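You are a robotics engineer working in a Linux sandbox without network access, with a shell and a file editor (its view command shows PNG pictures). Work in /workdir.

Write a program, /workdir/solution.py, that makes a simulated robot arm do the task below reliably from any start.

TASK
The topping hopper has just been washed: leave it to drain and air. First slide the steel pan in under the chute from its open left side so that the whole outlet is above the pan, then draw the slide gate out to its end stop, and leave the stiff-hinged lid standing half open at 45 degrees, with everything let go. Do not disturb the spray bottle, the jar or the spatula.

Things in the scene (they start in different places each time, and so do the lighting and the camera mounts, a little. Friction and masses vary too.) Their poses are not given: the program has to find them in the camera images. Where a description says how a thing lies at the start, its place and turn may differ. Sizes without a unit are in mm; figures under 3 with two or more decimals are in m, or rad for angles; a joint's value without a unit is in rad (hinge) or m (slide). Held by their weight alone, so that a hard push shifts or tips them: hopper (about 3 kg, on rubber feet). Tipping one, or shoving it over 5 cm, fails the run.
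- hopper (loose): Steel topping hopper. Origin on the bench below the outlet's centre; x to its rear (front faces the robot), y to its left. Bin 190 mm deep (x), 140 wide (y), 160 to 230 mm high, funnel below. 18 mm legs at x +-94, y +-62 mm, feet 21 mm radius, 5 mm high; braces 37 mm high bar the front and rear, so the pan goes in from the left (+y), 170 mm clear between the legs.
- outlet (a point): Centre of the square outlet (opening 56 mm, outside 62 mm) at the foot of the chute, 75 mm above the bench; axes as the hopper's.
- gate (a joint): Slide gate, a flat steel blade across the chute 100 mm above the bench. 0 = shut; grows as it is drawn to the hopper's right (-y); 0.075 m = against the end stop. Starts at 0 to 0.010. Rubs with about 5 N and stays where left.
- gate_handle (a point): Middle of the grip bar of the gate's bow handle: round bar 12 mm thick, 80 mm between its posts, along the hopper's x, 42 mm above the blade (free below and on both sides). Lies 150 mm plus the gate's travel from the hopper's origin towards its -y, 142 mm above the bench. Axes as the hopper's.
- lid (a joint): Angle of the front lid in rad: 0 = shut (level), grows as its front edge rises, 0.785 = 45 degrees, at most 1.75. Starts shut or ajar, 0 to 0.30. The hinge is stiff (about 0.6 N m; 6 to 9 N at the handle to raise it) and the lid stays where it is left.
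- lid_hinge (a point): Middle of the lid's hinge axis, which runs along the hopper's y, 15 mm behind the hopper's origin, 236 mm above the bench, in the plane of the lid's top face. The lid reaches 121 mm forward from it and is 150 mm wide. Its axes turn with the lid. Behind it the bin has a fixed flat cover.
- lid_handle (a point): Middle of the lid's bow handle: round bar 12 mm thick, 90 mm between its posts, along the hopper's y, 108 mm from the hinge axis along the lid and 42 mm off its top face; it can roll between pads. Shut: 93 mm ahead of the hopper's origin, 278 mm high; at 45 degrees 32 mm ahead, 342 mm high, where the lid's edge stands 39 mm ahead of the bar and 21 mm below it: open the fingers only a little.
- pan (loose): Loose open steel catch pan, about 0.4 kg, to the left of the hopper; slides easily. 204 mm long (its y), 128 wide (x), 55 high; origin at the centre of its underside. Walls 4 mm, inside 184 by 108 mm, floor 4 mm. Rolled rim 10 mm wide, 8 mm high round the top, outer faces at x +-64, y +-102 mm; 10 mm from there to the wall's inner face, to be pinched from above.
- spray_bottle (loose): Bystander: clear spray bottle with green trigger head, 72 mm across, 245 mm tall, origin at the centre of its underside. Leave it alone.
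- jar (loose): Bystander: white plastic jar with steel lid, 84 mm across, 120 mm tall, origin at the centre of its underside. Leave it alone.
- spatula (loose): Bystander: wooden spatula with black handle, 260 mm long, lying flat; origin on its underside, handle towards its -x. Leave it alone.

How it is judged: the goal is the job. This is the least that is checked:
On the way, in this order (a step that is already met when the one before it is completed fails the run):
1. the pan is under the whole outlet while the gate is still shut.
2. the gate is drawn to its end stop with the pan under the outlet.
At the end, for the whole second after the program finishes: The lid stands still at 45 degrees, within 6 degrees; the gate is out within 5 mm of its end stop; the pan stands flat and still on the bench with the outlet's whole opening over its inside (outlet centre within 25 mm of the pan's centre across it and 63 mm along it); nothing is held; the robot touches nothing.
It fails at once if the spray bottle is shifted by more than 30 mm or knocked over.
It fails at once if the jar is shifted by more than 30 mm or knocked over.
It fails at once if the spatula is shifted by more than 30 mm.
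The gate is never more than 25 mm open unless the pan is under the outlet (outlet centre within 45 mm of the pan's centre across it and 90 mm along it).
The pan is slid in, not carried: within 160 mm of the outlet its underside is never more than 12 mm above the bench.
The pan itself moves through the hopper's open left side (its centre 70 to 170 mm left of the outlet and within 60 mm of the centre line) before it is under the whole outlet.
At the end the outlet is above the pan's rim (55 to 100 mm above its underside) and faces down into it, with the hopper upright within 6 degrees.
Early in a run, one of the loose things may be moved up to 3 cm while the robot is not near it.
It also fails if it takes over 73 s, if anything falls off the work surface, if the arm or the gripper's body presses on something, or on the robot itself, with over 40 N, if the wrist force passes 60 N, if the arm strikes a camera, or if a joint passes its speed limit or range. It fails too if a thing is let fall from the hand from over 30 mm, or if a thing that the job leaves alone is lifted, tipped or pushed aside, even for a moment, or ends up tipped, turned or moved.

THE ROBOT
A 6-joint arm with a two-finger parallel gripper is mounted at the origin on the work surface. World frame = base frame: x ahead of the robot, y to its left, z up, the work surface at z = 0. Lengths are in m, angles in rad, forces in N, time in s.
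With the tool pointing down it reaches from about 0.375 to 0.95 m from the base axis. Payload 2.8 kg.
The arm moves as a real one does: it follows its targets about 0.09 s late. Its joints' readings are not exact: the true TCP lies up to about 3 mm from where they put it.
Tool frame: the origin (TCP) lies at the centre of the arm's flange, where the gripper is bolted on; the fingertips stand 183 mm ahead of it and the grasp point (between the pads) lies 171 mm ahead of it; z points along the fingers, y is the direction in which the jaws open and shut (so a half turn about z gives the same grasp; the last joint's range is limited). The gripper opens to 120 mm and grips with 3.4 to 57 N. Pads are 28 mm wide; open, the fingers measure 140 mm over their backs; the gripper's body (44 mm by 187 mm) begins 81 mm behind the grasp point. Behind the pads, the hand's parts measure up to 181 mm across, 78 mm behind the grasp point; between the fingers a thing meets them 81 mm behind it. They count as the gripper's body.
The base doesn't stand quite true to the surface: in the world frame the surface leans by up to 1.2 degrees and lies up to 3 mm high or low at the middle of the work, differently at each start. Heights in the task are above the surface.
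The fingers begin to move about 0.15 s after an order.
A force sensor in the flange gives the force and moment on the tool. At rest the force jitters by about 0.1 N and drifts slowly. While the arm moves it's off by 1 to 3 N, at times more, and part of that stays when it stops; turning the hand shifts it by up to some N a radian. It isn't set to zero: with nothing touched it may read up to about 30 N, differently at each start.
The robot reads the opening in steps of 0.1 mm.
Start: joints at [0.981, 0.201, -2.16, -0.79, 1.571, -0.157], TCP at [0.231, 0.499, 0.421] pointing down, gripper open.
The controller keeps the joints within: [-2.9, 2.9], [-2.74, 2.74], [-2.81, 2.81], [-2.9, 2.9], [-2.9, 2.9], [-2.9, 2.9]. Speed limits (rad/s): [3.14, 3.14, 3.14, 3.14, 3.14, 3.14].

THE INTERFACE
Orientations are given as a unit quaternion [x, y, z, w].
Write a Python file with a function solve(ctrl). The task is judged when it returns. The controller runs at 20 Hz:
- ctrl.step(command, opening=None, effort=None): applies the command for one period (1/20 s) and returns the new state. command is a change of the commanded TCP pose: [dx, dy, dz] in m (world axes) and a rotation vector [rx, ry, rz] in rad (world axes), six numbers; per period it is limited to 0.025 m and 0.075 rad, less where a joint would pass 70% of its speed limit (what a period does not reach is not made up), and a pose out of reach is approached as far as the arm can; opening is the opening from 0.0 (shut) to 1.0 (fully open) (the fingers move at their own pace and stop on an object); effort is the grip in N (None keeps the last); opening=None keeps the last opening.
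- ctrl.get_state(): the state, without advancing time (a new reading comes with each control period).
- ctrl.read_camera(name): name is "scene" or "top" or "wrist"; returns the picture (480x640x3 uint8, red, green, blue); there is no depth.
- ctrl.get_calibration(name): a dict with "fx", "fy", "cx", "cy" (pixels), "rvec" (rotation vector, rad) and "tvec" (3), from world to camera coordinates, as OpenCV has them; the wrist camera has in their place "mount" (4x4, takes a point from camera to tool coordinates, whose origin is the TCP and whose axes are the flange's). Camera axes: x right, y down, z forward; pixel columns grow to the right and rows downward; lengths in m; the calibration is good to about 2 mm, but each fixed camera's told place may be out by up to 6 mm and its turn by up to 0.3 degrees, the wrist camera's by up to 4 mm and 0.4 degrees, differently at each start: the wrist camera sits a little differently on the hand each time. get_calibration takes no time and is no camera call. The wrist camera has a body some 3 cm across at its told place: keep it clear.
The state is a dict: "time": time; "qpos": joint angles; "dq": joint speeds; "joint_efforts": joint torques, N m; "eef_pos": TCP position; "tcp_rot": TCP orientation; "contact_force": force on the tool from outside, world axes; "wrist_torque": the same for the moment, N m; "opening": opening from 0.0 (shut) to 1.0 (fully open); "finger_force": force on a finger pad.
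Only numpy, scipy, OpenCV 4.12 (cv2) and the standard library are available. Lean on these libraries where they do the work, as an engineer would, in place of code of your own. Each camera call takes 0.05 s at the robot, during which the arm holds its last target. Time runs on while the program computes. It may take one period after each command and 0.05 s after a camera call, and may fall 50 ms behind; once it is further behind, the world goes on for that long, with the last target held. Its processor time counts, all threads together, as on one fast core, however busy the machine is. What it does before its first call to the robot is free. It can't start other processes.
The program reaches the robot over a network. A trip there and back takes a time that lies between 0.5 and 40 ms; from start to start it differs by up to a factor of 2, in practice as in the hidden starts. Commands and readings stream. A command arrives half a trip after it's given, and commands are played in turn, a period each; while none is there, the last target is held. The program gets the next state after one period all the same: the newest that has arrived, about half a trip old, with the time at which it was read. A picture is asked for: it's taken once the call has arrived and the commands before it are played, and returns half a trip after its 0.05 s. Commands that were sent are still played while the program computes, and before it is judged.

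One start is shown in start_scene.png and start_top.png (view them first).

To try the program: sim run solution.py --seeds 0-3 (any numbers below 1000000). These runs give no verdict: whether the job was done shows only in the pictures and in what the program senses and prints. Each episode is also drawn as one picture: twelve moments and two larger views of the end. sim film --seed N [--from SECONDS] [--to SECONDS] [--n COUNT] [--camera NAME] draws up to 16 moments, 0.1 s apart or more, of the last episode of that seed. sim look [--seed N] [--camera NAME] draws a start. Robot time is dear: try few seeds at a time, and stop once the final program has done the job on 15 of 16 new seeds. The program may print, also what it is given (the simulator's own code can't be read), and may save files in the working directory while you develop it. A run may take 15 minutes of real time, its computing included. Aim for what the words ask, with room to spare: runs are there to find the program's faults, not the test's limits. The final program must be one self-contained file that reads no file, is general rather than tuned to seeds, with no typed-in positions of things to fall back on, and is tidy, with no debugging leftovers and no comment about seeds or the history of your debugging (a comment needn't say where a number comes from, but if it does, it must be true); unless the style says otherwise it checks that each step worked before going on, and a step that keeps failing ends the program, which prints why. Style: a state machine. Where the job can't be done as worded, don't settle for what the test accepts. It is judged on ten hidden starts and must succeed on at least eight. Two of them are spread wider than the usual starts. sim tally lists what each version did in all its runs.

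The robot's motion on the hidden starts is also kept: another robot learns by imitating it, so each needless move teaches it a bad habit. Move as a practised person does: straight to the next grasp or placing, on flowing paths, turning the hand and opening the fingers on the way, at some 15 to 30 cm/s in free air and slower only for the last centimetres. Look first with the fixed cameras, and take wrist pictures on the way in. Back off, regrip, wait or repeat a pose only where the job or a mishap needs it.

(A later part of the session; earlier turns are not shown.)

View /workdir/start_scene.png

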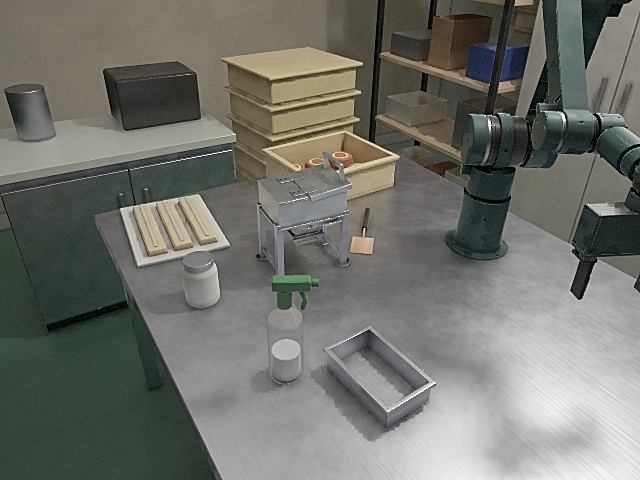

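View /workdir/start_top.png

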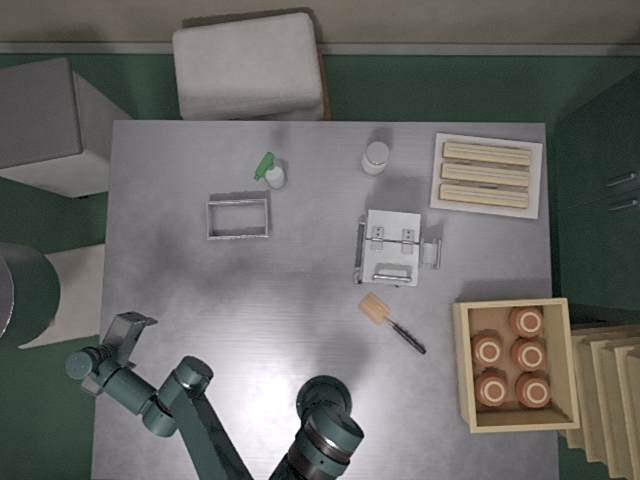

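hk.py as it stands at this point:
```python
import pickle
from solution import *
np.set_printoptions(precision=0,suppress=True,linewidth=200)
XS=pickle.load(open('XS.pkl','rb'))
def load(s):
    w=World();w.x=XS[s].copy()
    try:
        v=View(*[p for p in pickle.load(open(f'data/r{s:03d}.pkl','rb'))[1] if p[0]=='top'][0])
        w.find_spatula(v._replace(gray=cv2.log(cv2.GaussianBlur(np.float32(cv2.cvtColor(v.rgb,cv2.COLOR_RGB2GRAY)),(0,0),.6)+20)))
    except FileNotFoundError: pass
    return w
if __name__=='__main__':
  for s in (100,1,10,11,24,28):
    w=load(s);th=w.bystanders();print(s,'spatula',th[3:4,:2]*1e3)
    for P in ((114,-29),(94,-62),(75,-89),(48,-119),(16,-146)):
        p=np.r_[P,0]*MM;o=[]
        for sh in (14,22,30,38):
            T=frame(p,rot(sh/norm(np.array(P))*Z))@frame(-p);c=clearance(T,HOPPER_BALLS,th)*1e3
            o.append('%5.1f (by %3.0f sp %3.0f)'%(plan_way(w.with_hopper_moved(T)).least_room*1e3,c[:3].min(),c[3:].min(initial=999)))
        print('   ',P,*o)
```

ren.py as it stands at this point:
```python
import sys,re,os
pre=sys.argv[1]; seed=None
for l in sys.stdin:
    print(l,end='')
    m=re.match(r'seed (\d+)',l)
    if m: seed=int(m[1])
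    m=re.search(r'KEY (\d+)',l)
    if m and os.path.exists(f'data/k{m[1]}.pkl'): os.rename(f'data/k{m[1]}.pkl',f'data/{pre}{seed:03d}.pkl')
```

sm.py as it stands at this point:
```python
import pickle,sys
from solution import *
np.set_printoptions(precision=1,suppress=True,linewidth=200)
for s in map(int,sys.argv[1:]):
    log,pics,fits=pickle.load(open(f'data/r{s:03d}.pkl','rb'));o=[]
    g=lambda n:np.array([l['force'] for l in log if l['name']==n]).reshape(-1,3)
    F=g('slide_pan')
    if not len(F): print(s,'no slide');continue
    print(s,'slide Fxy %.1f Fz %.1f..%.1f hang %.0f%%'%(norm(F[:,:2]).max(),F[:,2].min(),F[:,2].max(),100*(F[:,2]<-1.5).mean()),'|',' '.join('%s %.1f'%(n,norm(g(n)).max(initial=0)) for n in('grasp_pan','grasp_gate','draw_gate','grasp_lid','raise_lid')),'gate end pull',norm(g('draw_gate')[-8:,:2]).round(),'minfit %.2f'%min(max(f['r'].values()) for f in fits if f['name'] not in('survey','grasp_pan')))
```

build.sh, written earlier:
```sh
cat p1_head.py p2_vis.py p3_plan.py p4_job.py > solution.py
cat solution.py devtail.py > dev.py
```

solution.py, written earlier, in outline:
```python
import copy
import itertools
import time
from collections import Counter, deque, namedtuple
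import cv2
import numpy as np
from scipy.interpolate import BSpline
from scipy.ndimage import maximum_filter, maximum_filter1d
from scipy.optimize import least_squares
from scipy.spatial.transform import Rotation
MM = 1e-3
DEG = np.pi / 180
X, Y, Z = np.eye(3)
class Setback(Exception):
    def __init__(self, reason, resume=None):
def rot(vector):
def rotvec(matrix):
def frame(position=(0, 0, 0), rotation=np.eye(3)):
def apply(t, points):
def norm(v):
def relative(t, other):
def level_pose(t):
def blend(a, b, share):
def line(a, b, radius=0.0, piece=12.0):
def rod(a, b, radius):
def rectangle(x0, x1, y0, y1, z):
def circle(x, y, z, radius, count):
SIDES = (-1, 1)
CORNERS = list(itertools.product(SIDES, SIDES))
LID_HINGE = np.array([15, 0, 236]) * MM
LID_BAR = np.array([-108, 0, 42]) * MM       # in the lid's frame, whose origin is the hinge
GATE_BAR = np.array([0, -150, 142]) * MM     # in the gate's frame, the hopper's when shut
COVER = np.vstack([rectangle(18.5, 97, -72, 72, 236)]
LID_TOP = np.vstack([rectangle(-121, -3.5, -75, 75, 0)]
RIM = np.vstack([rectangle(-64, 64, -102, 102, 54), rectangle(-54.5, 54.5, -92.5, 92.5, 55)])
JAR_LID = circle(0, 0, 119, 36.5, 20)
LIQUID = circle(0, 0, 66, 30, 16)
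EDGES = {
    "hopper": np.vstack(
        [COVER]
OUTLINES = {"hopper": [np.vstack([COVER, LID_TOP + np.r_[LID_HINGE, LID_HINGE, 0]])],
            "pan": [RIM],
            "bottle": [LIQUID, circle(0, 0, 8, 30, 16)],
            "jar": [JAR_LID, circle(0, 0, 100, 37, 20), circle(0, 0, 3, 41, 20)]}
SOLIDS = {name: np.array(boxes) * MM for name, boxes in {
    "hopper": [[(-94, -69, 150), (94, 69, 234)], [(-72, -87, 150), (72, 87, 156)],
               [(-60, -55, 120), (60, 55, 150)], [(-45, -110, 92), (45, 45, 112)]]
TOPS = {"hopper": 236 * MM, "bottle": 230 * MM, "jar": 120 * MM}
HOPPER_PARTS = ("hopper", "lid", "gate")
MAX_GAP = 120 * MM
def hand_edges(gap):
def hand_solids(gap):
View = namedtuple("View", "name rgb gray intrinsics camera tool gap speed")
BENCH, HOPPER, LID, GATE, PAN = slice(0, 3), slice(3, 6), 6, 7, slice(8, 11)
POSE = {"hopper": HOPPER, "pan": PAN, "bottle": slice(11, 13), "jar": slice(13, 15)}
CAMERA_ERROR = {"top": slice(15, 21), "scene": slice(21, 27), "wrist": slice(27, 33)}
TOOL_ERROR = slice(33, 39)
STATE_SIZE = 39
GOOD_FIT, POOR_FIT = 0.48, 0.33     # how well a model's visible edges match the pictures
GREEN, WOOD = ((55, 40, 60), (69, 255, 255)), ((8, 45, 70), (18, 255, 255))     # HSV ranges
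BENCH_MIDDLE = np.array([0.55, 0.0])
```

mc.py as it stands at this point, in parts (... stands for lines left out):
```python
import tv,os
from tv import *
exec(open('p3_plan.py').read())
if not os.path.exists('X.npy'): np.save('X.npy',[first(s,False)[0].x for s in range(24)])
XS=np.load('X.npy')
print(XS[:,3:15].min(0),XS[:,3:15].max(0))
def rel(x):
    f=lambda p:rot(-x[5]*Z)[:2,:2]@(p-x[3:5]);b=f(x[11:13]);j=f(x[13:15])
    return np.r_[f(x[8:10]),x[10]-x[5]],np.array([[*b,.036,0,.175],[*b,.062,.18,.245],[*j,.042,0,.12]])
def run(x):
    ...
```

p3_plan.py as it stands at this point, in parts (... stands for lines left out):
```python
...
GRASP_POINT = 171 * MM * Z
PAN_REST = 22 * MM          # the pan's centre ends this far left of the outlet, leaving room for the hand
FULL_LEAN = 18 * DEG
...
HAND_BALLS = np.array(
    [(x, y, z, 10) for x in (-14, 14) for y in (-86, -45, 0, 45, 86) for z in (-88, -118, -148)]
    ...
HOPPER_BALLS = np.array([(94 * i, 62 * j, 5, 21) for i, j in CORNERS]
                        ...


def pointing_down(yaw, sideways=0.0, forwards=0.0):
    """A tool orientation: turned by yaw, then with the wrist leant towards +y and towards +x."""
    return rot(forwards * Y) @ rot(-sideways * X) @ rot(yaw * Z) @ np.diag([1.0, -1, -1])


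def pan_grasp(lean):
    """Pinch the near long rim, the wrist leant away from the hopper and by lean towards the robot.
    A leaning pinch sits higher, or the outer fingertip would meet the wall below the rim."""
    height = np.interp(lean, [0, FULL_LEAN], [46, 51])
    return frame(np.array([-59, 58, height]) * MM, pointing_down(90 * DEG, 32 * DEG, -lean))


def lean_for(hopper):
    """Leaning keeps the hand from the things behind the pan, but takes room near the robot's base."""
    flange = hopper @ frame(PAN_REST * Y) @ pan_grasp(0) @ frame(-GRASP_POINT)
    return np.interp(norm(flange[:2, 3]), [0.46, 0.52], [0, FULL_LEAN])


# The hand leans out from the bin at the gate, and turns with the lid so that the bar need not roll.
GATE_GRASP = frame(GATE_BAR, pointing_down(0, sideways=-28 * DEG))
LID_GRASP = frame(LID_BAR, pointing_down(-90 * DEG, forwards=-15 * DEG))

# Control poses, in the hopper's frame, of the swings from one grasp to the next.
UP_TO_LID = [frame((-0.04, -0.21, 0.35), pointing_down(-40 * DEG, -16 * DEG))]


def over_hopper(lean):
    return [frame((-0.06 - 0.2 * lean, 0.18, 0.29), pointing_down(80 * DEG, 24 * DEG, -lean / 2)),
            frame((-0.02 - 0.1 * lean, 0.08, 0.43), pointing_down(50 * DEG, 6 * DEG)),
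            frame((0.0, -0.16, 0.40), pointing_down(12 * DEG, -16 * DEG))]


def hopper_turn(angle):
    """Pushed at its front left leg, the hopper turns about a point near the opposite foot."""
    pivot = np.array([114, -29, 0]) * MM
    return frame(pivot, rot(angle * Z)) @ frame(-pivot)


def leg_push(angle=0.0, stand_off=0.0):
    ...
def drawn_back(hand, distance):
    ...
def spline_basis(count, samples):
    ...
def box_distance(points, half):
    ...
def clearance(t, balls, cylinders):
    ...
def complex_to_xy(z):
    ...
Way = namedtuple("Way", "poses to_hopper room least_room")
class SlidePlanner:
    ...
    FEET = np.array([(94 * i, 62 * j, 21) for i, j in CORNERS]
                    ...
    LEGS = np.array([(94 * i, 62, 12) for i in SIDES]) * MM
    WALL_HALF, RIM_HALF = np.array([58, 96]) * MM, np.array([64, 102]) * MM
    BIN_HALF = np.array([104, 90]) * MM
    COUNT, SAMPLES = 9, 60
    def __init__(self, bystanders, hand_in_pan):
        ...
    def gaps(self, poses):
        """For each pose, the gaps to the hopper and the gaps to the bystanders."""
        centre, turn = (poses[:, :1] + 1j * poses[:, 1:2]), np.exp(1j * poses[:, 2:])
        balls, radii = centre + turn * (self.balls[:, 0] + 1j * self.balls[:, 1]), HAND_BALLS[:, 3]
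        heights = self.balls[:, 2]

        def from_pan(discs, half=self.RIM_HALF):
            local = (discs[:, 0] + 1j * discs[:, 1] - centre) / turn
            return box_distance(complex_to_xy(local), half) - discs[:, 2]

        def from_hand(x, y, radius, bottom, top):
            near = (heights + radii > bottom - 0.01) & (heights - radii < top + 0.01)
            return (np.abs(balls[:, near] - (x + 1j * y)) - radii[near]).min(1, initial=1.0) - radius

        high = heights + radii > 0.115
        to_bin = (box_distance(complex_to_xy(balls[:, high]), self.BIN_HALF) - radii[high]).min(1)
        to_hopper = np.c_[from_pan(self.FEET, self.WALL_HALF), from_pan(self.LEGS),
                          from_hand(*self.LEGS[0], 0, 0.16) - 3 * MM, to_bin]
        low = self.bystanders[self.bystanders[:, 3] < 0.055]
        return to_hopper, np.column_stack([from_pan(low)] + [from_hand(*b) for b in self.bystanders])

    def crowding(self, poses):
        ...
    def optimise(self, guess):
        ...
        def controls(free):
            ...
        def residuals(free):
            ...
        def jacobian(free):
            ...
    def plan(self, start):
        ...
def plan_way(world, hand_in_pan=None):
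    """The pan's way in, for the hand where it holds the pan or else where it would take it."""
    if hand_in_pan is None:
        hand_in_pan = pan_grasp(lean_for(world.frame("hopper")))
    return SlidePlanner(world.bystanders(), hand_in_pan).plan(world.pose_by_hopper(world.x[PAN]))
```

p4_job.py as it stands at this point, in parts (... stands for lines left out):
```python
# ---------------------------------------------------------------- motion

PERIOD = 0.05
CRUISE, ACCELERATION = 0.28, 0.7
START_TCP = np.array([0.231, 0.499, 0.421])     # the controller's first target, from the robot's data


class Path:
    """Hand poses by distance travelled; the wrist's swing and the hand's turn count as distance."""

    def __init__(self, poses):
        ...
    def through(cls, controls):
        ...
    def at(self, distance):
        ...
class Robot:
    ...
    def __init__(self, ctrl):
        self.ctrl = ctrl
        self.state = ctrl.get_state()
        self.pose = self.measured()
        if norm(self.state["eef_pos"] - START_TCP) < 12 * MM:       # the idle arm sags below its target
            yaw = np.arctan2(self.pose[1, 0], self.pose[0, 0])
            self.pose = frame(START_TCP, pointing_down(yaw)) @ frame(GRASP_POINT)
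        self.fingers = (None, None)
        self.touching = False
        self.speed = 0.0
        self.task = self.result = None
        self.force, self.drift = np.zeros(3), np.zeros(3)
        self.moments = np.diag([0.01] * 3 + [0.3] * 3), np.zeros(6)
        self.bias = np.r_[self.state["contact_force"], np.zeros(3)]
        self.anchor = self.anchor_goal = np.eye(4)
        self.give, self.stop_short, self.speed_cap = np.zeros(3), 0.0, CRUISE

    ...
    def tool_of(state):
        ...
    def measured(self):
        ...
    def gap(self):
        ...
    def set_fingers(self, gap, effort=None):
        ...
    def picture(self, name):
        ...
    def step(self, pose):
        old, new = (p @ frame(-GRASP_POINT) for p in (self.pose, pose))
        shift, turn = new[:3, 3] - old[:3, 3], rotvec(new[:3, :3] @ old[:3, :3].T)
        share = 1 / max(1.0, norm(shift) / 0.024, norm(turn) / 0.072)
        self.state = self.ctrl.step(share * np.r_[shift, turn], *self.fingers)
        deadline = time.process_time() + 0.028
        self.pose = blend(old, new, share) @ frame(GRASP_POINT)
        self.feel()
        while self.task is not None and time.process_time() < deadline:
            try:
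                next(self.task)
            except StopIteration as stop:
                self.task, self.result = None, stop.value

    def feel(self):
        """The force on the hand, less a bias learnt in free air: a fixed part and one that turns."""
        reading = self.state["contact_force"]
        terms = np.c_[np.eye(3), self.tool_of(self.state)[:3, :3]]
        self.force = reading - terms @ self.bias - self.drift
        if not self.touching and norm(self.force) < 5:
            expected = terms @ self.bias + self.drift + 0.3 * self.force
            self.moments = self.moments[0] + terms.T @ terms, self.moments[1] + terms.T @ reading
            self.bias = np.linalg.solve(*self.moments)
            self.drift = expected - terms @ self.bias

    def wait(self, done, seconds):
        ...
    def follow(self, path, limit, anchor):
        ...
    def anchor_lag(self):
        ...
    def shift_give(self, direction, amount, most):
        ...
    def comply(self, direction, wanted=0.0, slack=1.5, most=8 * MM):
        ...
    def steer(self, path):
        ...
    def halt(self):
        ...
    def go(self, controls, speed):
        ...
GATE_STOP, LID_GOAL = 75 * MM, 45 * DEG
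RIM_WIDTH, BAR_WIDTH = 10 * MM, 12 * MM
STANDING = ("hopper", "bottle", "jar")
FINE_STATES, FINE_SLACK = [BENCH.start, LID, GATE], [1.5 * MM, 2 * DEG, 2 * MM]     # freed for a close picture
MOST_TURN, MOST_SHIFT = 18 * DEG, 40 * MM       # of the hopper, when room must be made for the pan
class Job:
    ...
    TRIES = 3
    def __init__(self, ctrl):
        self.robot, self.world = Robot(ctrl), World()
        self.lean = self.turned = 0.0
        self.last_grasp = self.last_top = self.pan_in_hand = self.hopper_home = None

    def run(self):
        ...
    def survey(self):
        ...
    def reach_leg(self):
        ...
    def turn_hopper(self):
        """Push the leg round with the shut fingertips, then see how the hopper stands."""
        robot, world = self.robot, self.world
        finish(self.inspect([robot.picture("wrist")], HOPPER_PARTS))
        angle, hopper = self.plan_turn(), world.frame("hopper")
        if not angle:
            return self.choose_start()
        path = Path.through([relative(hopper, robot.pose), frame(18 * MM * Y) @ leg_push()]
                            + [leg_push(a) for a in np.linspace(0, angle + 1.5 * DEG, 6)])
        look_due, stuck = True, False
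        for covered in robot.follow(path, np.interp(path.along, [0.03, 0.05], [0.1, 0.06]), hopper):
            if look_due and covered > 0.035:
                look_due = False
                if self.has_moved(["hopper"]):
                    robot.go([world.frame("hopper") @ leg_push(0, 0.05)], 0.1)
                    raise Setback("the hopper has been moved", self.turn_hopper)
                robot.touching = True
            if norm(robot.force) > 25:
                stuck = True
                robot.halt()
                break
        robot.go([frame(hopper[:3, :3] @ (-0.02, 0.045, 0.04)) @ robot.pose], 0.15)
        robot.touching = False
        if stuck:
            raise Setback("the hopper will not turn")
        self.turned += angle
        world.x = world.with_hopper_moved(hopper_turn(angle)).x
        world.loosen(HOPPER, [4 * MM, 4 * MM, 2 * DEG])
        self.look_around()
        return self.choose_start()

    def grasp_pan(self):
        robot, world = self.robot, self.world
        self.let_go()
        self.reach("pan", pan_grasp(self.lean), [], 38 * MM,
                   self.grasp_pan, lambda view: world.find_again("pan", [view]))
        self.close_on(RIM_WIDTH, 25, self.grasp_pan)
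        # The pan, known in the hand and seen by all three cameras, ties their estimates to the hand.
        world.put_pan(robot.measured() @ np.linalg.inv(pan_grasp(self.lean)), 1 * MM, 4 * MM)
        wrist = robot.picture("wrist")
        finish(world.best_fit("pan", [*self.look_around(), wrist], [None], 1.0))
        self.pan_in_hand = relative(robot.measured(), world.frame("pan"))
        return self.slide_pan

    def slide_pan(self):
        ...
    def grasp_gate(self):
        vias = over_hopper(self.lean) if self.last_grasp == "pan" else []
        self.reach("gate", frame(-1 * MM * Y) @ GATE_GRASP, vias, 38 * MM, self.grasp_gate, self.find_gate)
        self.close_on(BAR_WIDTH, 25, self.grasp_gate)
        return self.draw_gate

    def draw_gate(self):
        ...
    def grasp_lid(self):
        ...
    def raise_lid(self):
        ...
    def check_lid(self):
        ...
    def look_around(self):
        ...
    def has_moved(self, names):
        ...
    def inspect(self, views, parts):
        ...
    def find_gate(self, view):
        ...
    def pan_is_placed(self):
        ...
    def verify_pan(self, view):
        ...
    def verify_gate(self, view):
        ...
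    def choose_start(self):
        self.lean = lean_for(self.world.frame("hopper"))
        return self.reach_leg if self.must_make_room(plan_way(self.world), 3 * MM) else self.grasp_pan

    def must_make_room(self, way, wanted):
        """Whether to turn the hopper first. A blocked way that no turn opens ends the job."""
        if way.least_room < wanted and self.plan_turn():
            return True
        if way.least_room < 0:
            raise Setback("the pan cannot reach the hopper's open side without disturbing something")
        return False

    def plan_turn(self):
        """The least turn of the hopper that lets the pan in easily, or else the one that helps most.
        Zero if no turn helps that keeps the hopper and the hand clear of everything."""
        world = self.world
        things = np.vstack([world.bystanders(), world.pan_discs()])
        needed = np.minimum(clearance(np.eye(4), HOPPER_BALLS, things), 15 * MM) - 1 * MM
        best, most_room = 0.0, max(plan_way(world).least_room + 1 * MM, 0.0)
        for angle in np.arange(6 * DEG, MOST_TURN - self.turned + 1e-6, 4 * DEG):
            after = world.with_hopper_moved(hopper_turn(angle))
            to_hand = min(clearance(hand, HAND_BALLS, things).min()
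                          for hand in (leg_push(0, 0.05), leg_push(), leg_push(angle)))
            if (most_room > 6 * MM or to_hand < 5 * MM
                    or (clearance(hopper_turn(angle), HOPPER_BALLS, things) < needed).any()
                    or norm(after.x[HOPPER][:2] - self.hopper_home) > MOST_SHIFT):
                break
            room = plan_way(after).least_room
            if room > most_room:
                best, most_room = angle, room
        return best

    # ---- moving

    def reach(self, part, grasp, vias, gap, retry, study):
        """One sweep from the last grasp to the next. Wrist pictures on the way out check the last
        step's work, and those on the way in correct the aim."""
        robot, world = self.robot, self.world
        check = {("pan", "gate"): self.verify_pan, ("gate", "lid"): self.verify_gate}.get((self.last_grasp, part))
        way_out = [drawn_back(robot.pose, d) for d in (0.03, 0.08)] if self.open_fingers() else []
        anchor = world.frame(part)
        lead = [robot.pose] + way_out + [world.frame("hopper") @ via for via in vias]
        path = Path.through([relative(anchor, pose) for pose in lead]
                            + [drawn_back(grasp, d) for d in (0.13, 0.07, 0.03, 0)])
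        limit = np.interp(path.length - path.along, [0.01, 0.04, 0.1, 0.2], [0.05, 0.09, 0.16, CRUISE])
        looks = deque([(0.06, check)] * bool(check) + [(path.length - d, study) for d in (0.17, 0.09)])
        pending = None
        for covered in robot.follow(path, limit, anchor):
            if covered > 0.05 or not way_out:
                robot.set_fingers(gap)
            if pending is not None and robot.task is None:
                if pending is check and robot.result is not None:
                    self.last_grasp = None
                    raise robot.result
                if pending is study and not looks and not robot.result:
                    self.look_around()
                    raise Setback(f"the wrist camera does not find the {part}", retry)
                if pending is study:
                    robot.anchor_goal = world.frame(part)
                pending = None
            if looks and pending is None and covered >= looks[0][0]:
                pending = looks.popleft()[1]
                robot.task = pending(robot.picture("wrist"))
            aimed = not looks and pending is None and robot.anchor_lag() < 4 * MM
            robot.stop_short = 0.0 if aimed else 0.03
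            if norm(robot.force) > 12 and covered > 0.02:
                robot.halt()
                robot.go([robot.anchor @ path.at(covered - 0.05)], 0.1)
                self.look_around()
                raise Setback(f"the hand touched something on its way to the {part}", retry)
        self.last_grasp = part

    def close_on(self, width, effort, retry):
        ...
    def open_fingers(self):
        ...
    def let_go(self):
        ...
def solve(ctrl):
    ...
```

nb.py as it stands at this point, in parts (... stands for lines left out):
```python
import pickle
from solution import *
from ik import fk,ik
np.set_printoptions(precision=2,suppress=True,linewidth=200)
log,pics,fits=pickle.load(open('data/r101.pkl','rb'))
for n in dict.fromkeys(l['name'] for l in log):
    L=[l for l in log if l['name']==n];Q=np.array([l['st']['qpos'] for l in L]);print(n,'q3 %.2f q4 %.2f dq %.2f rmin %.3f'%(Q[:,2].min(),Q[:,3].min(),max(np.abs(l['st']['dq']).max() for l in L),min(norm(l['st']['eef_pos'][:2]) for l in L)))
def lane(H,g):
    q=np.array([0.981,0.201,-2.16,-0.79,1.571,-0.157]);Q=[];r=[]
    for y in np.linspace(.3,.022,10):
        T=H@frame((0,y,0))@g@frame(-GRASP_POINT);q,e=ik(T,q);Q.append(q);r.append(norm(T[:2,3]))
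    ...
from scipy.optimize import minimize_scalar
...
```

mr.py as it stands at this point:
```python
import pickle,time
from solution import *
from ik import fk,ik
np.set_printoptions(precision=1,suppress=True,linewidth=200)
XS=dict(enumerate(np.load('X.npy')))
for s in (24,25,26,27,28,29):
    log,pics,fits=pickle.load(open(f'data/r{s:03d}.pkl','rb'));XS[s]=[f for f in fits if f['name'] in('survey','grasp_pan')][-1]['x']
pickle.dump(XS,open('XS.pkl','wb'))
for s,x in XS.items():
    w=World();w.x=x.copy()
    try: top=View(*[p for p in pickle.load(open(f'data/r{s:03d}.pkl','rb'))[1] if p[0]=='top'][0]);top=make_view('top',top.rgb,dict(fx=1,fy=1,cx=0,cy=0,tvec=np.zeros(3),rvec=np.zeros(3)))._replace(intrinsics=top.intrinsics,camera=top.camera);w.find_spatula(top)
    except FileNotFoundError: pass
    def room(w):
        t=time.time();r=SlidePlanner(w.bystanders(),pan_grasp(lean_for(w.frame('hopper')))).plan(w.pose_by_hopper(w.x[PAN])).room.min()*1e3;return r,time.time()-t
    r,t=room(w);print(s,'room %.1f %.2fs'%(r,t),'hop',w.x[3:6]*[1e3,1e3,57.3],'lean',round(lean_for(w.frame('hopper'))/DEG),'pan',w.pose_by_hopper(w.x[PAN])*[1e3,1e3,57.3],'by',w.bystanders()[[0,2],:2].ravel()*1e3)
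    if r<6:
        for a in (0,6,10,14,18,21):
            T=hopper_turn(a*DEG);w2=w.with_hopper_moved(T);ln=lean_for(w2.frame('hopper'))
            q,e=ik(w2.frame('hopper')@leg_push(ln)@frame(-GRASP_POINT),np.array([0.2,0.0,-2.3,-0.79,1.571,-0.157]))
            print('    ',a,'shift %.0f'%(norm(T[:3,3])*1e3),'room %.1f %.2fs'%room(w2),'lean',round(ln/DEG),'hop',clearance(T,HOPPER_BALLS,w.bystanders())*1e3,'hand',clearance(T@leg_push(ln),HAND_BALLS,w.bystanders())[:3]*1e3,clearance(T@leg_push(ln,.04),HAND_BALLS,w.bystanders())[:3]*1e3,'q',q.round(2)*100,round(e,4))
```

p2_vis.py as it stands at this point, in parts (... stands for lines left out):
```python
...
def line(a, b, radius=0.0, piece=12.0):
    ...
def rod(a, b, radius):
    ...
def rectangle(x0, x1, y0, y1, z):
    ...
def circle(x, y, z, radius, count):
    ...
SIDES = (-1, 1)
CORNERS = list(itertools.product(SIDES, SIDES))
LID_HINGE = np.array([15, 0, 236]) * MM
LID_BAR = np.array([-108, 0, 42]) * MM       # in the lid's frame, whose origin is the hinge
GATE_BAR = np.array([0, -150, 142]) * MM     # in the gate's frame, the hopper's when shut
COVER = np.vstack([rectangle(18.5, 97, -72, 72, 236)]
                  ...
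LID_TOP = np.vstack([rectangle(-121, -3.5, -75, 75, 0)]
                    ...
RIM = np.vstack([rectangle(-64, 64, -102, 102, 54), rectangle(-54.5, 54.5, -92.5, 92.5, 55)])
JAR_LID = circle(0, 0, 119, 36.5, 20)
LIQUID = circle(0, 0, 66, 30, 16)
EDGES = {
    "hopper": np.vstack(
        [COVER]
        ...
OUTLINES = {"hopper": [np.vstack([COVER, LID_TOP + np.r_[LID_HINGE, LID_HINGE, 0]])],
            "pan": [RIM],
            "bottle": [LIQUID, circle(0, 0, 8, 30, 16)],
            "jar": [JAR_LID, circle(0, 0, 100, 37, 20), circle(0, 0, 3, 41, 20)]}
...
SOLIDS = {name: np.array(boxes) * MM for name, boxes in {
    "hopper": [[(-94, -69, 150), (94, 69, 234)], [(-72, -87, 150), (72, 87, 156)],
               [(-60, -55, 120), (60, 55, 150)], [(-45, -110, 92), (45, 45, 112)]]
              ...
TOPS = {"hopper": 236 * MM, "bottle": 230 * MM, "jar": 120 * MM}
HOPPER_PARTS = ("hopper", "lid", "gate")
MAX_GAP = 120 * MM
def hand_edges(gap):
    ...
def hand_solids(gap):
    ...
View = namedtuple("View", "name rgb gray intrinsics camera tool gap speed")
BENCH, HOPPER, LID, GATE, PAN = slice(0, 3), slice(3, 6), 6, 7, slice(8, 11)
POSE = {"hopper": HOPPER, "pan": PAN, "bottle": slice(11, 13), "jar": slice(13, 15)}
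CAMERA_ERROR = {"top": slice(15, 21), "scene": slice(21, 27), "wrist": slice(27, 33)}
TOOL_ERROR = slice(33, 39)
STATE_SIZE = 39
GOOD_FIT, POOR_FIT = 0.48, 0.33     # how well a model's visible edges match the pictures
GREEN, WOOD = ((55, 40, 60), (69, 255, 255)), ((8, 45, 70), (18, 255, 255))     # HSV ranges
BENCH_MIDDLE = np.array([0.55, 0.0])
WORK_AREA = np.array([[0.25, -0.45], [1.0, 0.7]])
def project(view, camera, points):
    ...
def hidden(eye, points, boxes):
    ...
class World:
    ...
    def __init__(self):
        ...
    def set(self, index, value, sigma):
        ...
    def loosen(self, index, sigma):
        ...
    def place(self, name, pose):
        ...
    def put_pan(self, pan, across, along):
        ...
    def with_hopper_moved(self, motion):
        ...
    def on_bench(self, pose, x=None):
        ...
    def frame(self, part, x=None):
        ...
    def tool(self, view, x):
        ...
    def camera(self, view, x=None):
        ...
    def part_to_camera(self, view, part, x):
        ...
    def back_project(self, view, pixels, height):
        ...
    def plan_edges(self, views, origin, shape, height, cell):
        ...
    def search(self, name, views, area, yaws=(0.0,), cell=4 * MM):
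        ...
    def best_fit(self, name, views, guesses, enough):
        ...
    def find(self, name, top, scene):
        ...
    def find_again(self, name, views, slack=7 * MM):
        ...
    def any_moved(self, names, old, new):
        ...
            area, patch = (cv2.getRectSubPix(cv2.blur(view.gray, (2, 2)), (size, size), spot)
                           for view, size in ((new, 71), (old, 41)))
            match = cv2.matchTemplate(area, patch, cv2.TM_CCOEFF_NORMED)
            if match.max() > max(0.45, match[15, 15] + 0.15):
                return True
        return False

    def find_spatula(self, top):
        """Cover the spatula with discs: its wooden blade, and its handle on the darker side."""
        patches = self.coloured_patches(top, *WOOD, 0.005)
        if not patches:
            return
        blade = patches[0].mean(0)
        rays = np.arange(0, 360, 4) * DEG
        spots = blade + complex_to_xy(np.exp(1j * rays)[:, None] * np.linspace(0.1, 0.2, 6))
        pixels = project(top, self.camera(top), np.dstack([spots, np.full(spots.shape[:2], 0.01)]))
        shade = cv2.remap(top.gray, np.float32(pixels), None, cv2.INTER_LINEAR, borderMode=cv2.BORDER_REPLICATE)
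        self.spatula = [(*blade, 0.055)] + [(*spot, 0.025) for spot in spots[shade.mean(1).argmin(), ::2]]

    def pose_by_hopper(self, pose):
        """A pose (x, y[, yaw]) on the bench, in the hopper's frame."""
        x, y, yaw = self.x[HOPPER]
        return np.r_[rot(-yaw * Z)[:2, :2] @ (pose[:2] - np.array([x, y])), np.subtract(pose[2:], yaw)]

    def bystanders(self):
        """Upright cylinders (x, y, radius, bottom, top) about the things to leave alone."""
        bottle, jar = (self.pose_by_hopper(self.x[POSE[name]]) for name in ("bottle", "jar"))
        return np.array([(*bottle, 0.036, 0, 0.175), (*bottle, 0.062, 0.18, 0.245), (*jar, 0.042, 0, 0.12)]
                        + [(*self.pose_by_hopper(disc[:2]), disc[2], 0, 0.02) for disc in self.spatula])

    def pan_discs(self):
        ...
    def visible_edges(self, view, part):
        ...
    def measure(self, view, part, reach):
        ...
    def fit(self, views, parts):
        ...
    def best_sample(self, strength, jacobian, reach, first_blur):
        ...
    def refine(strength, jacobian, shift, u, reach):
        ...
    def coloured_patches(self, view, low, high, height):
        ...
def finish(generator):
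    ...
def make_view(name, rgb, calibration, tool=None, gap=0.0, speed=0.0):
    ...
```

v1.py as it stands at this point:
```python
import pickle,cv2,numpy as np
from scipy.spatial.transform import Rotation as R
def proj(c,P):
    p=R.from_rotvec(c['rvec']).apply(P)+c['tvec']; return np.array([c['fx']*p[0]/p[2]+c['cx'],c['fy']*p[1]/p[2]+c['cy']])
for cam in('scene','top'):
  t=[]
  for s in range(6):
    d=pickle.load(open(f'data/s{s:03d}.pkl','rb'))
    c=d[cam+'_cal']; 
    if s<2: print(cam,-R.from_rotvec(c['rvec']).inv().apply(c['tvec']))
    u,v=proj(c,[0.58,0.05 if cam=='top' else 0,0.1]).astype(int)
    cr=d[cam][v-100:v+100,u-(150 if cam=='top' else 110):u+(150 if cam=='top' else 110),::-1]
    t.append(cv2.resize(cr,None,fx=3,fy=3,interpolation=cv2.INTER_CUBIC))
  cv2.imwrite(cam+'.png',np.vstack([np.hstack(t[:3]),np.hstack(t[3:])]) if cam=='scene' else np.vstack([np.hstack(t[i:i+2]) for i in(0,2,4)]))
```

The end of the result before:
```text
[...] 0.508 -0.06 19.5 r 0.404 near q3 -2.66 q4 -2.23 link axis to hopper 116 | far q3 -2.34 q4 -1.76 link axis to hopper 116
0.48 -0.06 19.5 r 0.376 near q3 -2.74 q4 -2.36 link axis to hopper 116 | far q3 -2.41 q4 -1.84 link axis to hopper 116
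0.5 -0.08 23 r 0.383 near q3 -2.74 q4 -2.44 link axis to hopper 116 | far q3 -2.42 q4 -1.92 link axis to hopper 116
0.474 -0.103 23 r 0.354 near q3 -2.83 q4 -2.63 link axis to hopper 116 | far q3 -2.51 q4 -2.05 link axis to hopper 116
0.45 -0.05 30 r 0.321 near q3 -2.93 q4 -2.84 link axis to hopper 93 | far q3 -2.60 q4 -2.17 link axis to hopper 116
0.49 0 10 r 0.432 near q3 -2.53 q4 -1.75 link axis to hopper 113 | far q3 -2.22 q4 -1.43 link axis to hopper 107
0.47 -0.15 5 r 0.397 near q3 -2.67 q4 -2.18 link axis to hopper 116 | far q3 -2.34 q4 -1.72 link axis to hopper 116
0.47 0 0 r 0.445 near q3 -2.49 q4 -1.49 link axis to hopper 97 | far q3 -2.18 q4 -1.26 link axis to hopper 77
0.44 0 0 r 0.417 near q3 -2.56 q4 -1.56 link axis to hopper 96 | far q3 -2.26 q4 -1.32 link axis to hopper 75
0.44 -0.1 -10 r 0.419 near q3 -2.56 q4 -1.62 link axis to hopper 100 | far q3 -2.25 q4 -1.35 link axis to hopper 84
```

```bash
cd /workdir && python3 - <<'E'
def rep(a,b,n=1):
    global p
    assert p.count(a)==n,(a,p.count(a))
    p=p.replace(a,b)
p=open('p3_plan.py').read()
rep(p[p.index('def pan_grasp(lean):'):p.index('# The hand leans out from the bin')],'''# How the pan is held: by its near (side = -1) or far (+1) long rim, and the wrist's lean to the robot.
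Hold = namedtuple("Hold", "side lean")


def pan_grasp(hold):
    """Pinch a long rim, the wrist leant away from the hopper.
    A leaning pinch sits higher, or the outer fingertip would meet the wall below the rim."""
    height = np.interp(hold.lean, [0, FULL_LEAN], [46, 51])
    return frame(np.array([59 * hold.side, 58, height]) * MM, pointing_down(90 * DEG, 32 * DEG, -hold.lean))


def choose_hold(world):
    """The near rim and a lean keep the hand from the things behind the pan. But the closer the hopper
    stands to the robot, the more the elbow must fold: then the lean goes, and at last the far rim is taken."""
    hopper, far = world.frame("hopper"), Hold(1, 0.0)
    radius = norm(apply(hopper @ frame(PAN_REST * Y) @ pan_grasp(Hold(-1, 0.0)), -GRASP_POINT)[:2])
    hand = relative(hopper, world.frame("pan")) @ pan_grasp(far)
    if radius < 0.40 and all(clearance(drawn_back(hand, d), HAND_BALLS, world.bystanders()).min() > 0.035
                             for d in (0, 0.07, 0.13)):
        return far
    return Hold(-1, np.interp(radius, [0.46, 0.52], [0, FULL_LEAN]))


''')
rep('''def over_hopper(lean):
    return [frame((-0.06 - 0.2 * lean,''','''def over_hopper(side, lean):
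    return [frame((0.06 * side - 0.2 * lean,''')
rep("frame((-0.02 - 0.1 * lean,","frame((0.02 * side - 0.1 * lean,")
rep("np.array([114, -29, 0]) * MM","np.array([135, -42, 0]) * MM")
rep('''        to_hopper = np.c_[from_pan(self.FEET, self.WALL_HALF), from_pan(self.LEGS),
                          from_hand(*self.LEGS[0], 0, 0.16) - 3 * MM, to_bin]
''','''        to_legs = np.minimum(*(from_hand(*leg, 0, 0.16) for leg in self.LEGS)) - 3 * MM
        to_hopper = np.c_[from_pan(self.FEET, self.WALL_HALF), from_pan(self.LEGS), to_legs, to_bin]
''')
rep('pan_grasp(lean_for(world.frame("hopper")))','pan_grasp(choose_hold(world))')
open('p3_plan.py','w').write(p)

p=open('p4_job.py').read()
rep('''        self.lean = self.turned = 0.0
        self.last_grasp = self.last_top = self.pan_in_hand = self.hopper_home = None
''','''        self.turned = 0.0
        self.hold = self.last_grasp = self.last_top = self.pan_in_hand = self.hopper_home = None
''')
rep("pan_grasp(self.lean)","pan_grasp(self.hold)",2)
rep("over_hopper(self.lean)","over_hopper(*self.hold)")
rep('self.lean = lean_for(self.world.frame("hopper"))','self.hold = choose_hold(self.world)')
rep("angle + 1.5 * DEG","angle + 1 * DEG")
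rep(p[p.index('    def plan_turn(self):'):p.index('    # ---- moving')],'''    def safe_turns(self):
        """The turns of the hopper, a degree apart, that keep it and the hand clear of everything."""
        world = self.world
        things = np.vstack([world.bystanders(), world.pan_discs()])
        needed = np.minimum(clearance(np.eye(4), HOPPER_BALLS, things) - 1 * MM, 8 * MM)
        for angle in np.arange(2 * DEG, MOST_TURN - self.turned, 1 * DEG):
            turn, hands = hopper_turn(angle), (leg_push(0, 0.05), leg_push(), leg_push(angle))
            if ((clearance(turn, HOPPER_BALLS, things) < needed).any()
                    or any(clearance(hand, HAND_BALLS, things).min() < 5 * MM for hand in hands)
                    or norm((world.frame("hopper") @ turn)[:2, 3] - self.hopper_home) > MOST_SHIFT):
                return
            yield angle

    def plan_turn(self):
        """A small safe turn that lets the pan in easily, else the one that helps most, else zero."""
        world, turns = self.world, list(self.safe_turns())
        best, most_room = 0.0, max(plan_way(world).least_room + 1 * MM, 0.0)
        for angle in turns[4:-1:3] + turns[-1:]:
            if most_room > 6 * MM:
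                break
            room = plan_way(world.with_hopper_moved(hopper_turn(angle))).least_room
            if room > most_room:
                best, most_room = angle, room
        return best

''')
rep('''START_TCP =''','''JOINT_RANGE, JOINT_SPEED = np.array([2.9, 2.74, 2.81, 2.9, 2.9, 2.9]), 0.7 * 3.14
START_TCP =''')
rep('''        self.touching = False
        self.speed = 0.0
''','''        self.touching = self.cut_short = False
        self.speed, self.idle_periods = 0.0, 0
''')
rep('''        self.feel()
        while''','''        self.idle_periods = self.idle_periods + 1 if norm(shift) < 0.1 * MM else 0
        self.watch_joints()
        self.feel()
        while''')
rep('''    def feel(self):''','''    def watch_joints(self):
        """At a joint's limit the controller drops part of a command, and its target is then no longer
        self.pose. The two are matched again the next time the hand rests in free air."""
        if self.cut_short and self.idle_periods >= 5 and not self.touching:
            self.pose, self.cut_short = self.measured(), False
        elif ((np.abs(self.state["qpos"]) > JOINT_RANGE - 0.005).any()
              or np.abs(self.state["dq"]).max() > 0.96 * JOINT_SPEED):
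            self.cut_short = True

    def feel(self):''')
rep("aimed = not looks and pending is None and robot.anchor_lag() < 4 * MM","aimed = not looks and pending is None and robot.anchor_lag() < 4 * MM and not robot.cut_short")
open('p4_job.py','w').write(p)
E
sh build.sh; OPENBLAS_NUM_THREADS=1 python3 - <<'E'
import time,pickle
from hk import *
log,pics,fits=pickle.load(open('data/r101.pkl','rb'));XS[101]=fits[3]['x']
o=[]
for s in XS:
    w=load(s);h=choose_hold(w);r=plan_way(w).least_room*1e3;o.append('%d:%+d/%.1f'%(s,h.side,r))
    if r<3:
        j=Job.__new__(Job);j.world=w;j.turned=0;j.hopper_home=w.x[3:5].copy();t=time.time();a=j.plan_turn();t=time.time()-t
        print(s,'turn %.0f %.2fs max %.0f'%(a/DEG,t,max(j.safe_turns(),default=0)/DEG),'room %.1f'%(plan_way(w.with_hopper_moved(hopper_turn(a))).least_room*1e3),'shift %.0f'%(norm(hopper_turn(a)[:3,3])*1e3))
print(*o)
E
```

```text
1 turn 9 0.79s max 16 room 6.6 shift 22
10 turn 9 0.54s max 16 room 7.3 shift 22
11 turn 0 1.22s max 16 room -27.3 shift 0
24 turn 9 0.60s max 16 room 7.0 shift 22
28 turn 12 0.89s max 16 room 7.0 shift 30
100 turn 8 0.68s max 8 room 2.4 shift 20
0:-1/7.1 1:-1/-5.5 2:-1/7.3 3:-1/7.3 4:-1/7.1 5:-1/7.3 6:-1/7.2 7:-1/7.3 8:-1/7.3 9:-1/7.3 10:-1/-1.2 11:-1/-27.3 12:-1/7.3 13:-1/7.4 14:-1/7.1 15:-1/7.3 16:-1/7.3 17:-1/7.3 18:-1/7.2 19:-1/4.2 20:-1/7.2 21:-1/7.3 22:-1/7.2 23:-1/7.3 24:-1/-2.1 25:-1/7.2 26:-1/7.1 27:-1/7.2 28:-1/-7.6 29:-1/7.3 100:-1/-9.6 101:+1/7.1
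```

```bash
cd /workdir && sim run dev.py --seeds 100-101 2>&1 | python3 ren.py r; OPENBLAS_NUM_THREADS=1 python3 sm.py 100 101; sed 's/if radius < 0.40 and/if radius < 0.0 and/' dev.py > fault.py; sim run fault.py --seeds 101 2>&1 | python3 ren.py f | grep -v ' hop '; cp data/f101.pkl data/r801.pkl; OPENBLAS_NUM_THREADS=1 python3 sm.py 801
```

```text
seed 100: ran (5.94 s, 1.45 s of it while the program computed)
  peaks (forces smoothed over 0.04 s; joint_speed as a share of its limit): {'wrist_N': 1.35, 'joint_speed': 0.21}
  printed:
       0.00 survey     hop [0. 0.] 0.0 z0.0 lid 8.6 gate 5.0 pan [0. 0. 0.] by [0. 0. 0. 0.] gap 120.0
       0.69 reach_leg  hop [ 611.3 -184.4] -29.3 z0.1 lid 12.2 gate 4.0 pan [-283.   342.3   45.5] by [-15.  352.8  59.2 175.2] gap 120.0
       3.99 turn_hopper hop [ 611.8 -184. ] -29.5 z-0.1 lid 12.2 gate 4.2 pan [-284.5  340.6   45.8] by [-16.6 352.3  58.6 174.9] gap 0.5
    4.0 s, turn_hopper: the pan cannot reach the hopper's open side without disturbing something
    Stopped, the job is not done: the pan cannot reach the hopper's open side without disturbing something
    KEY 13442017
seed 101: ran (21.59 s, 0.53 s of it while the program computed)
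  peaks (forces smoothed over 0.04 s; joint_speed as a share of its limit): {'wrist_N': 14.46, 'joint_speed': 0.51}
  printed:
       0.00 survey     hop [0. 0.] 0.0 z0.0 lid 8.6 gate 5.0 pan [0. 0. 0.] by [0. 0. 0. 0.] gap 120.0
       0.46 grasp_pan  hop [499.9 -82.2] 22.9 z-1.8 lid 17.1 gate 5.1 pan [188.8 467.4 -28.9] by [ 343.3  176.   273.6 -123. ] gap 120.0
       4.03 slide_pan  hop [ 474.5 -103.5] 22.9 z-0.2 lid 17.7 gate 5.1 pan [215.5 473.  -28.6] by [ 370.9  181.7  301.4 -116.7] gap 9.7
       7.65 grasp_gate hop [ 474.5 -103.5] 22.9 z-0.2 lid 17.7 gate 5.1 pan [-0.9 28.6  1.6] by [ 370.9  181.7  301.4 -116.7] gap 9.8
      12.80 draw_gate  hop [ 476.9 -104. ] 23.0 z-1.5 lid 16.6 gate 1.6 pan [-6.1 30.8  2. ] by [ 369.2  182.8  299.7 -115.4] gap 11.4
      14.25 grasp_lid  hop [ 476.9 -104. ] 23.0 z-1.5 lid 16.6 gate 74.4 pan [-6.1 30.8  2. ] by [ 369.2  182.8  299.7 -115.4] gap 11.4
      18.03 raise_lid  hop [ 476.5 -104. ] 23.3 z-2.1 lid 17.7 gate 72.5 pan [-5.6 30.6  1.7] by [ 370.5  180.8  299.5 -117.1] gap 11.3
      19.23 check_lid  hop [ 476.5 -104. ] 23.3 z-2.1 lid 44.2 gate 72.5 pan [-5.6 30.6  1.7] by [ 370.5  180.8  299.5 -117.1] gap 11.3
    Done: pan -5 mm across and 30 mm along from the outlet, gate at 74.5 mm, lid at 44.4 degrees.
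    KEY 13057907
seed 100 drawn, picture: /workdir/pics/film_57_100.png
seed 101 drawn, picture: /workdir/pics/film_57_101.png
2 run
100 no slide
101 slide Fxy 4.8 Fz -3.1..11.1 hang 17% | grasp_pan 3.5 grasp_gate 7.7 draw_gate 15.0 grasp_lid 10.1 raise_lid 12.1 gate end pull [5. 5. 6. 5. 5. 5. 6. 9.] minfit 0.27
seed 101: ran (22.3 s, 0.64 s of it while the program computed)
  peaks (forces smoothed over 0.04 s; joint_speed as a share of its limit): {'wrist_N': 20.48, 'joint_speed': 0.69}
  printed:
    Done: pan -1 mm across and 30 mm along from the outlet, gate at 74.5 mm, lid at 44.6 degrees.
    KEY 13057907
seed 101 drawn, picture: /workdir/pics/film_58_101.png
1 run
801 slide Fxy 4.6 Fz -4.4..12.4 hang 12% | grasp_pan 4.9 grasp_gate 6.6 draw_gate 16.0 grasp_lid 11.2 raise_lid 13.0 gate end pull [ 6.  6.  7.  6.  6.  6.  9. 10.] minfit 0.32
```

```bash
cd /workdir && OPENBLAS_NUM_THREADS=1 python3 - <<'E'
import pickle
from solution import *
np.set_printoptions(precision=1,suppress=True,linewidth=200)
log,pics,fits=pickle.load(open('data/r100.pkl','rb'))
def V(p):
    v=View(*p);return v._replace(gray=cv2.log(cv2.GaussianBlur(np.float32(cv2.cvtColor(v.rgb,cv2.COLOR_RGB2GRAY)),(0,0),.6)+20))
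tops=[V(p) for p in pics if p[0]=='top'];T=[]
for v,f in ((tops[0],fits[3]),(tops[-1],fits[-2]),(tops[-1],fits[-1])):
    w=World();w.x=(fits[-2] if f is fits[-1] else f)['x'];w.find_spatula(v);w.x=f['x'];th=np.vstack([w.bystanders(),w.pan_discs()])
    print(f['name'],w.x[3:6]*[1e3,1e3,57.3],w.bystanders()[:,:2].ravel()*1e3,[round(clearance(hopper_turn(a*DEG),HOPPER_BALLS,th)[3]*1e3,1) for a in (0,4,6,8,10)],[round(plan_way(w.with_hopper_moved(hopper_turn(a*DEG))).least_room*1e3,1) for a in (6,7,8,10)],clearance(leg_push(),HAND_BALLS,th).min())
    pts=w.coloured_patches(v,*WOOD,.005)[0];P=np.array([w.pose_by_hopper(p) for p in pts])*1e3;print(cv2.minAreaRect(np.float32(P)),[round(norm(P-apply(hopper_turn(a*DEG),np.array([-.094,-.062,0]))[:2]*1e3).min()-21,1) for a in (0,4,6,8,10,12)])
    T.append(cv2.resize(v.rgb[200:340,320:460,::-1],None,fx=4,fy=4,interpolation=cv2.INTER_CUBIC))
cv2.imwrite('a.png',np.hstack(T[:2]))
E
```

View /workdir/a.png

```text
survey [ 611.3 -184.4  -29.3] [ -15.   352.8  -15.   352.8   59.2  175.2 -127.4 -170.2 -169.2 -261.1 -185.9 -297.4 -202.6 -333.8] [np.float64(37.3), np.float64(22.9), np.float64(16.1), np.float64(9.7), np.float64(3.8)] [np.float64(-0.3), np.float64(1.1), np.float64(2.4), np.float64(5.0)] 0.04612833740151055
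((-128.54293823242188, -172.3597412109375), (97.95466613769531, 67.19111633300781), 61.39509582519531) [np.float64(43.9), np.float64(30.4), np.float64(24.5), np.float64(18.0), np.float64(12.5), np.float64(6.5)]
reach_leg [ 608.3 -183.   -29.6] [ -16.5  352.2  -16.5  352.2   57.9  175.  -126.5 -170.4 -111.9  -71.5 -106.   -31.9 -100.2    7.7] [np.float64(37.1), np.float64(22.7), np.float64(15.8), np.float64(9.4), np.float64(3.4)] [np.float64(-1.3), np.float64(-0.3), np.float64(0.4), np.float64(0.1)] 0.044894670016480766
((-127.44032287597656, -171.94764709472656), (97.08642578125, 68.08435821533203), 61.41269302368164) [np.float64(44.7), np.float64(31.0), np.float64(25.1), np.float64(18.2), np.float64(11.7), np.float64(6.4)]
turn_hopper [ 612.7 -179.9  -29.3] [ -14.5  350.1  -14.5  350.1   59.9  172.5 -129.7 -174.6 -114.6  -75.8 -108.5  -36.2 -102.5    3.3] [np.float64(42.1), np.float64(27.8), np.float64(21.0), np.float64(14.6), np.float64(8.7)] [np.float64(-1.2), np.float64(-0.1), np.float64(0.7), np.float64(1.2)] 0.04634382330671576
((-127.48182678222656, -173.50648498535156), (97.06018829345703, 68.07981872558594), 61.156951904296875) [np.float64(46.1), np.float64(32.4), np.float64(26.3), np.float64(19.7), np.float64(13.2), np.float64(7.7)]
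```

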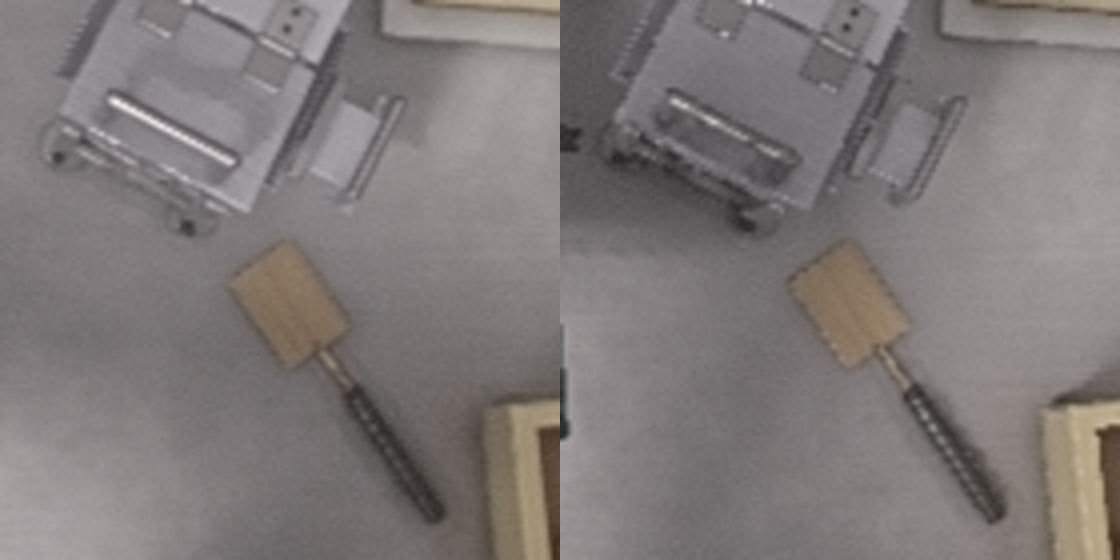

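```bash
cd /workdir && python3 - <<'E'
def rep(a,b,n=1):
    global p
    assert p.count(a)==n,(a,p.count(a))
    p=p.replace(a,b)
p=open('p2_vis.py').read()
rep(p[p.index('    def find_spatula(self, top):'):p.index('    def pose_by_hopper')],'''    def find_spatula(self, top):
        """The wooden blade gives its place, and the handle, darker than the bench on both sides, its turn."""
        patches = self.coloured_patches(top, *WOOD, 0.005)
        if not patches:
            return
        blade = patches[0].mean(0)
        turns = np.exp(1j * np.arange(0, 360, 3) * DEG)
        shades = []
        for aside in (0, -0.025, 0.025):
            spots = blade + complex_to_xy(turns[:, None] * (np.linspace(0.1, 0.2, 9) + 1j * aside))
            pixels = project(top, self.camera(top), np.dstack([spots, np.full(spots.shape[:2], 0.01)]))
            shades.append(cv2.remap(top.gray, np.float32(pixels), None, cv2.INTER_LINEAR,
                                    borderMode=cv2.BORDER_REPLICATE))
        turn = turns[np.median(np.minimum(*shades[1:]) - shades[0], axis=1).argmax()]
        centres = blade + complex_to_xy(turn * (SPATULA[:, 0] + 1j * SPATULA[:, 1]))
        self.spatula = np.c_[centres, SPATULA[:, 2]]

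''')
rep('''TOPS = {''','''# Discs (x, y, radius) that cover the spatula, from the middle of its blade.
SPATULA = np.array([(15 * s, 0, 34) for s in SIDES] + [(37 * i, 23 * j, 13) for i, j in CORNERS]
                   + [(x, 0, 24) for x in (80, 120, 160, 200)]) * MM

TOPS = {''')
open('p2_vis.py','w').write(p)
p=open('p3_plan.py').read()
rep('''        return to_hopper, np.column_stack([from_pan(low)] + [from_hand(*b) for b in self.bystanders])''',
'''        tall = self.bystanders[self.bystanders[:, 4] > 0.03]
        return to_hopper, np.column_stack([from_pan(low)] + [from_hand(*b) for b in tall])''')
open('p3_plan.py','w').write(p)
p=open('p4_job.py').read()
rep('''        angle, hopper = self.plan_turn(), world.frame("hopper")
''','''        world.find_spatula(self.last_top)       # placed by the camera errors as they are now known
        angle, hopper = self.plan_turn(), world.frame("hopper")
''')
open('p4_job.py','w').write(p)
E
sh build.sh; OPENBLAS_NUM_THREADS=1 python3 - <<'E'
import pickle,glob
from solution import *
G=lambda v:v._replace(gray=cv2.log(cv2.GaussianBlur(np.float32(cv2.cvtColor(v.rgb,cv2.COLOR_RGB2GRAY)),(0,0),.6)+20))
d=pickle.load(open('data/s000.pkl','rb'));print(type(d),d.keys() if isinstance(d,dict) else [type(x) for x in d])
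T=[]
def draw(w,v,s):
    im=v.rgb[...,::-1].copy();k=2
    if not len(w.spatula): return np.zeros((200,200,3),np.uint8)
    px=project(v,w.camera(v),np.c_[w.spatula[:,:2],np.full(10,.005)]);c=px[6]
    im=cv2.resize(cv2.getRectSubPix(im,(100,100),tuple(c)),None,fx=k,fy=k)
    for q,r in zip(px,w.spatula[:,2]): cv2.circle(im,tuple(np.rint((q-c+50)*k).astype(int)),int(r/.0029*k),(0,0,255))
    cv2.putText(im,str(s),(2,14),0,.5,(0,255,255));return im
for f in sorted(glob.glob('data/r*.pkl')):
    s=int(f[6:9])
    if s>800: continue
    log,pics,fits=pickle.load(open(f,'rb'));o=[]
    for p in pics:
        if p[0]=='top':
            v=G(View(*p));w=World();w.x=fits[3]['x'];w.find_spatula(v);sp=w.spatula
            o.append('%.0f,%.0f/%.0f'%(*sp[:2,:2].mean(0)*1e3,np.arctan2(*(sp[-1,1::-1]-sp[0,1::-1]))/DEG) if len(sp) else '-')
    print(s,*dict.fromkeys(o))
X=np.load('X.npy')
for s in range(24):
    d=pickle.load(open(f'data/s{s:03d}.pkl','rb'))
    try: rgb,cal=d['top'][:2]
    except Exception as e: print(e);break
    v=make_view('top',rgb,cal);w=World();w.x=X[s];w.find_spatula(v);T.append(draw(w,v,s))
if T: cv2.imwrite('a.png',np.vstack([np.hstack(T[i:i+8]) for i in (0,8,16)]))
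E
```

```text
<class 'dict'> dict_keys(['state', 'top', 'top_cal', 'scene', 'scene_cal', 'wrist', 'wrist_cal'])
0 442,-345/-174 441,-346/-174
1 419,-353/-174 420,-353/-174
2 449,-293/-165
7 414,-287/177
10 389,-277/-165 390,-277/-165
12 385,-270/-162
14 443,-254/-144
19 472,-259/-177
24 456,-331/-165 457,-330/-165 457,-331/-165 456,-330/-165
25 393,-348/159 393,-348/156
26 447,-256/-162
27 411,-256/-144
28 467,-353/174
29 445,-305/171 446,-304/171
100 417,-270/-147 417,-270/-144
101 459,-264/-165 457,-268/-165
Traceback (most recent call last):
  File "<stdin>", line 27, in <module>
  File "/workdir/solution.py", line 556, in make_view
    gray = cv2.GaussianBlur(np.float32(cv2.cvtColor(rgb, cv2.COLOR_RGB2GRAY)), (0, 0),
                                       ~~~~~~~~~~~~^^^^^^^^^^^^^^^^^^^^^^^^^
cv2.error: OpenCV(4.12.0) /io/opencv/modules/imgproc/src/color.simd_helpers.hpp:92: error: (-15:Bad number of channels) in function 'cv::impl::{anonymous}::CvtHelper<VScn, VDcn, VDepth, sizePolicy>::CvtHelper(cv::InputArray, cv::OutputArray, int) [with VScn = cv::impl::{anonymous}::Set<3, 4>; VDcn = cv::impl::{anonymous}::Set<1>; VDepth = cv::impl::{anonymous}::Set<0, 2, 5>; cv::impl::{anonymous}::SizePolicy sizePolicy = cv::impl::<unnamed>::NONE; cv::InputArray = const cv::_InputArray&; cv::OutputArray = const cv::_OutputArray&]'
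> Invalid number of channels in input image:
>     'VScn::contains(scn)'
> where
>     'scn' is 1
```

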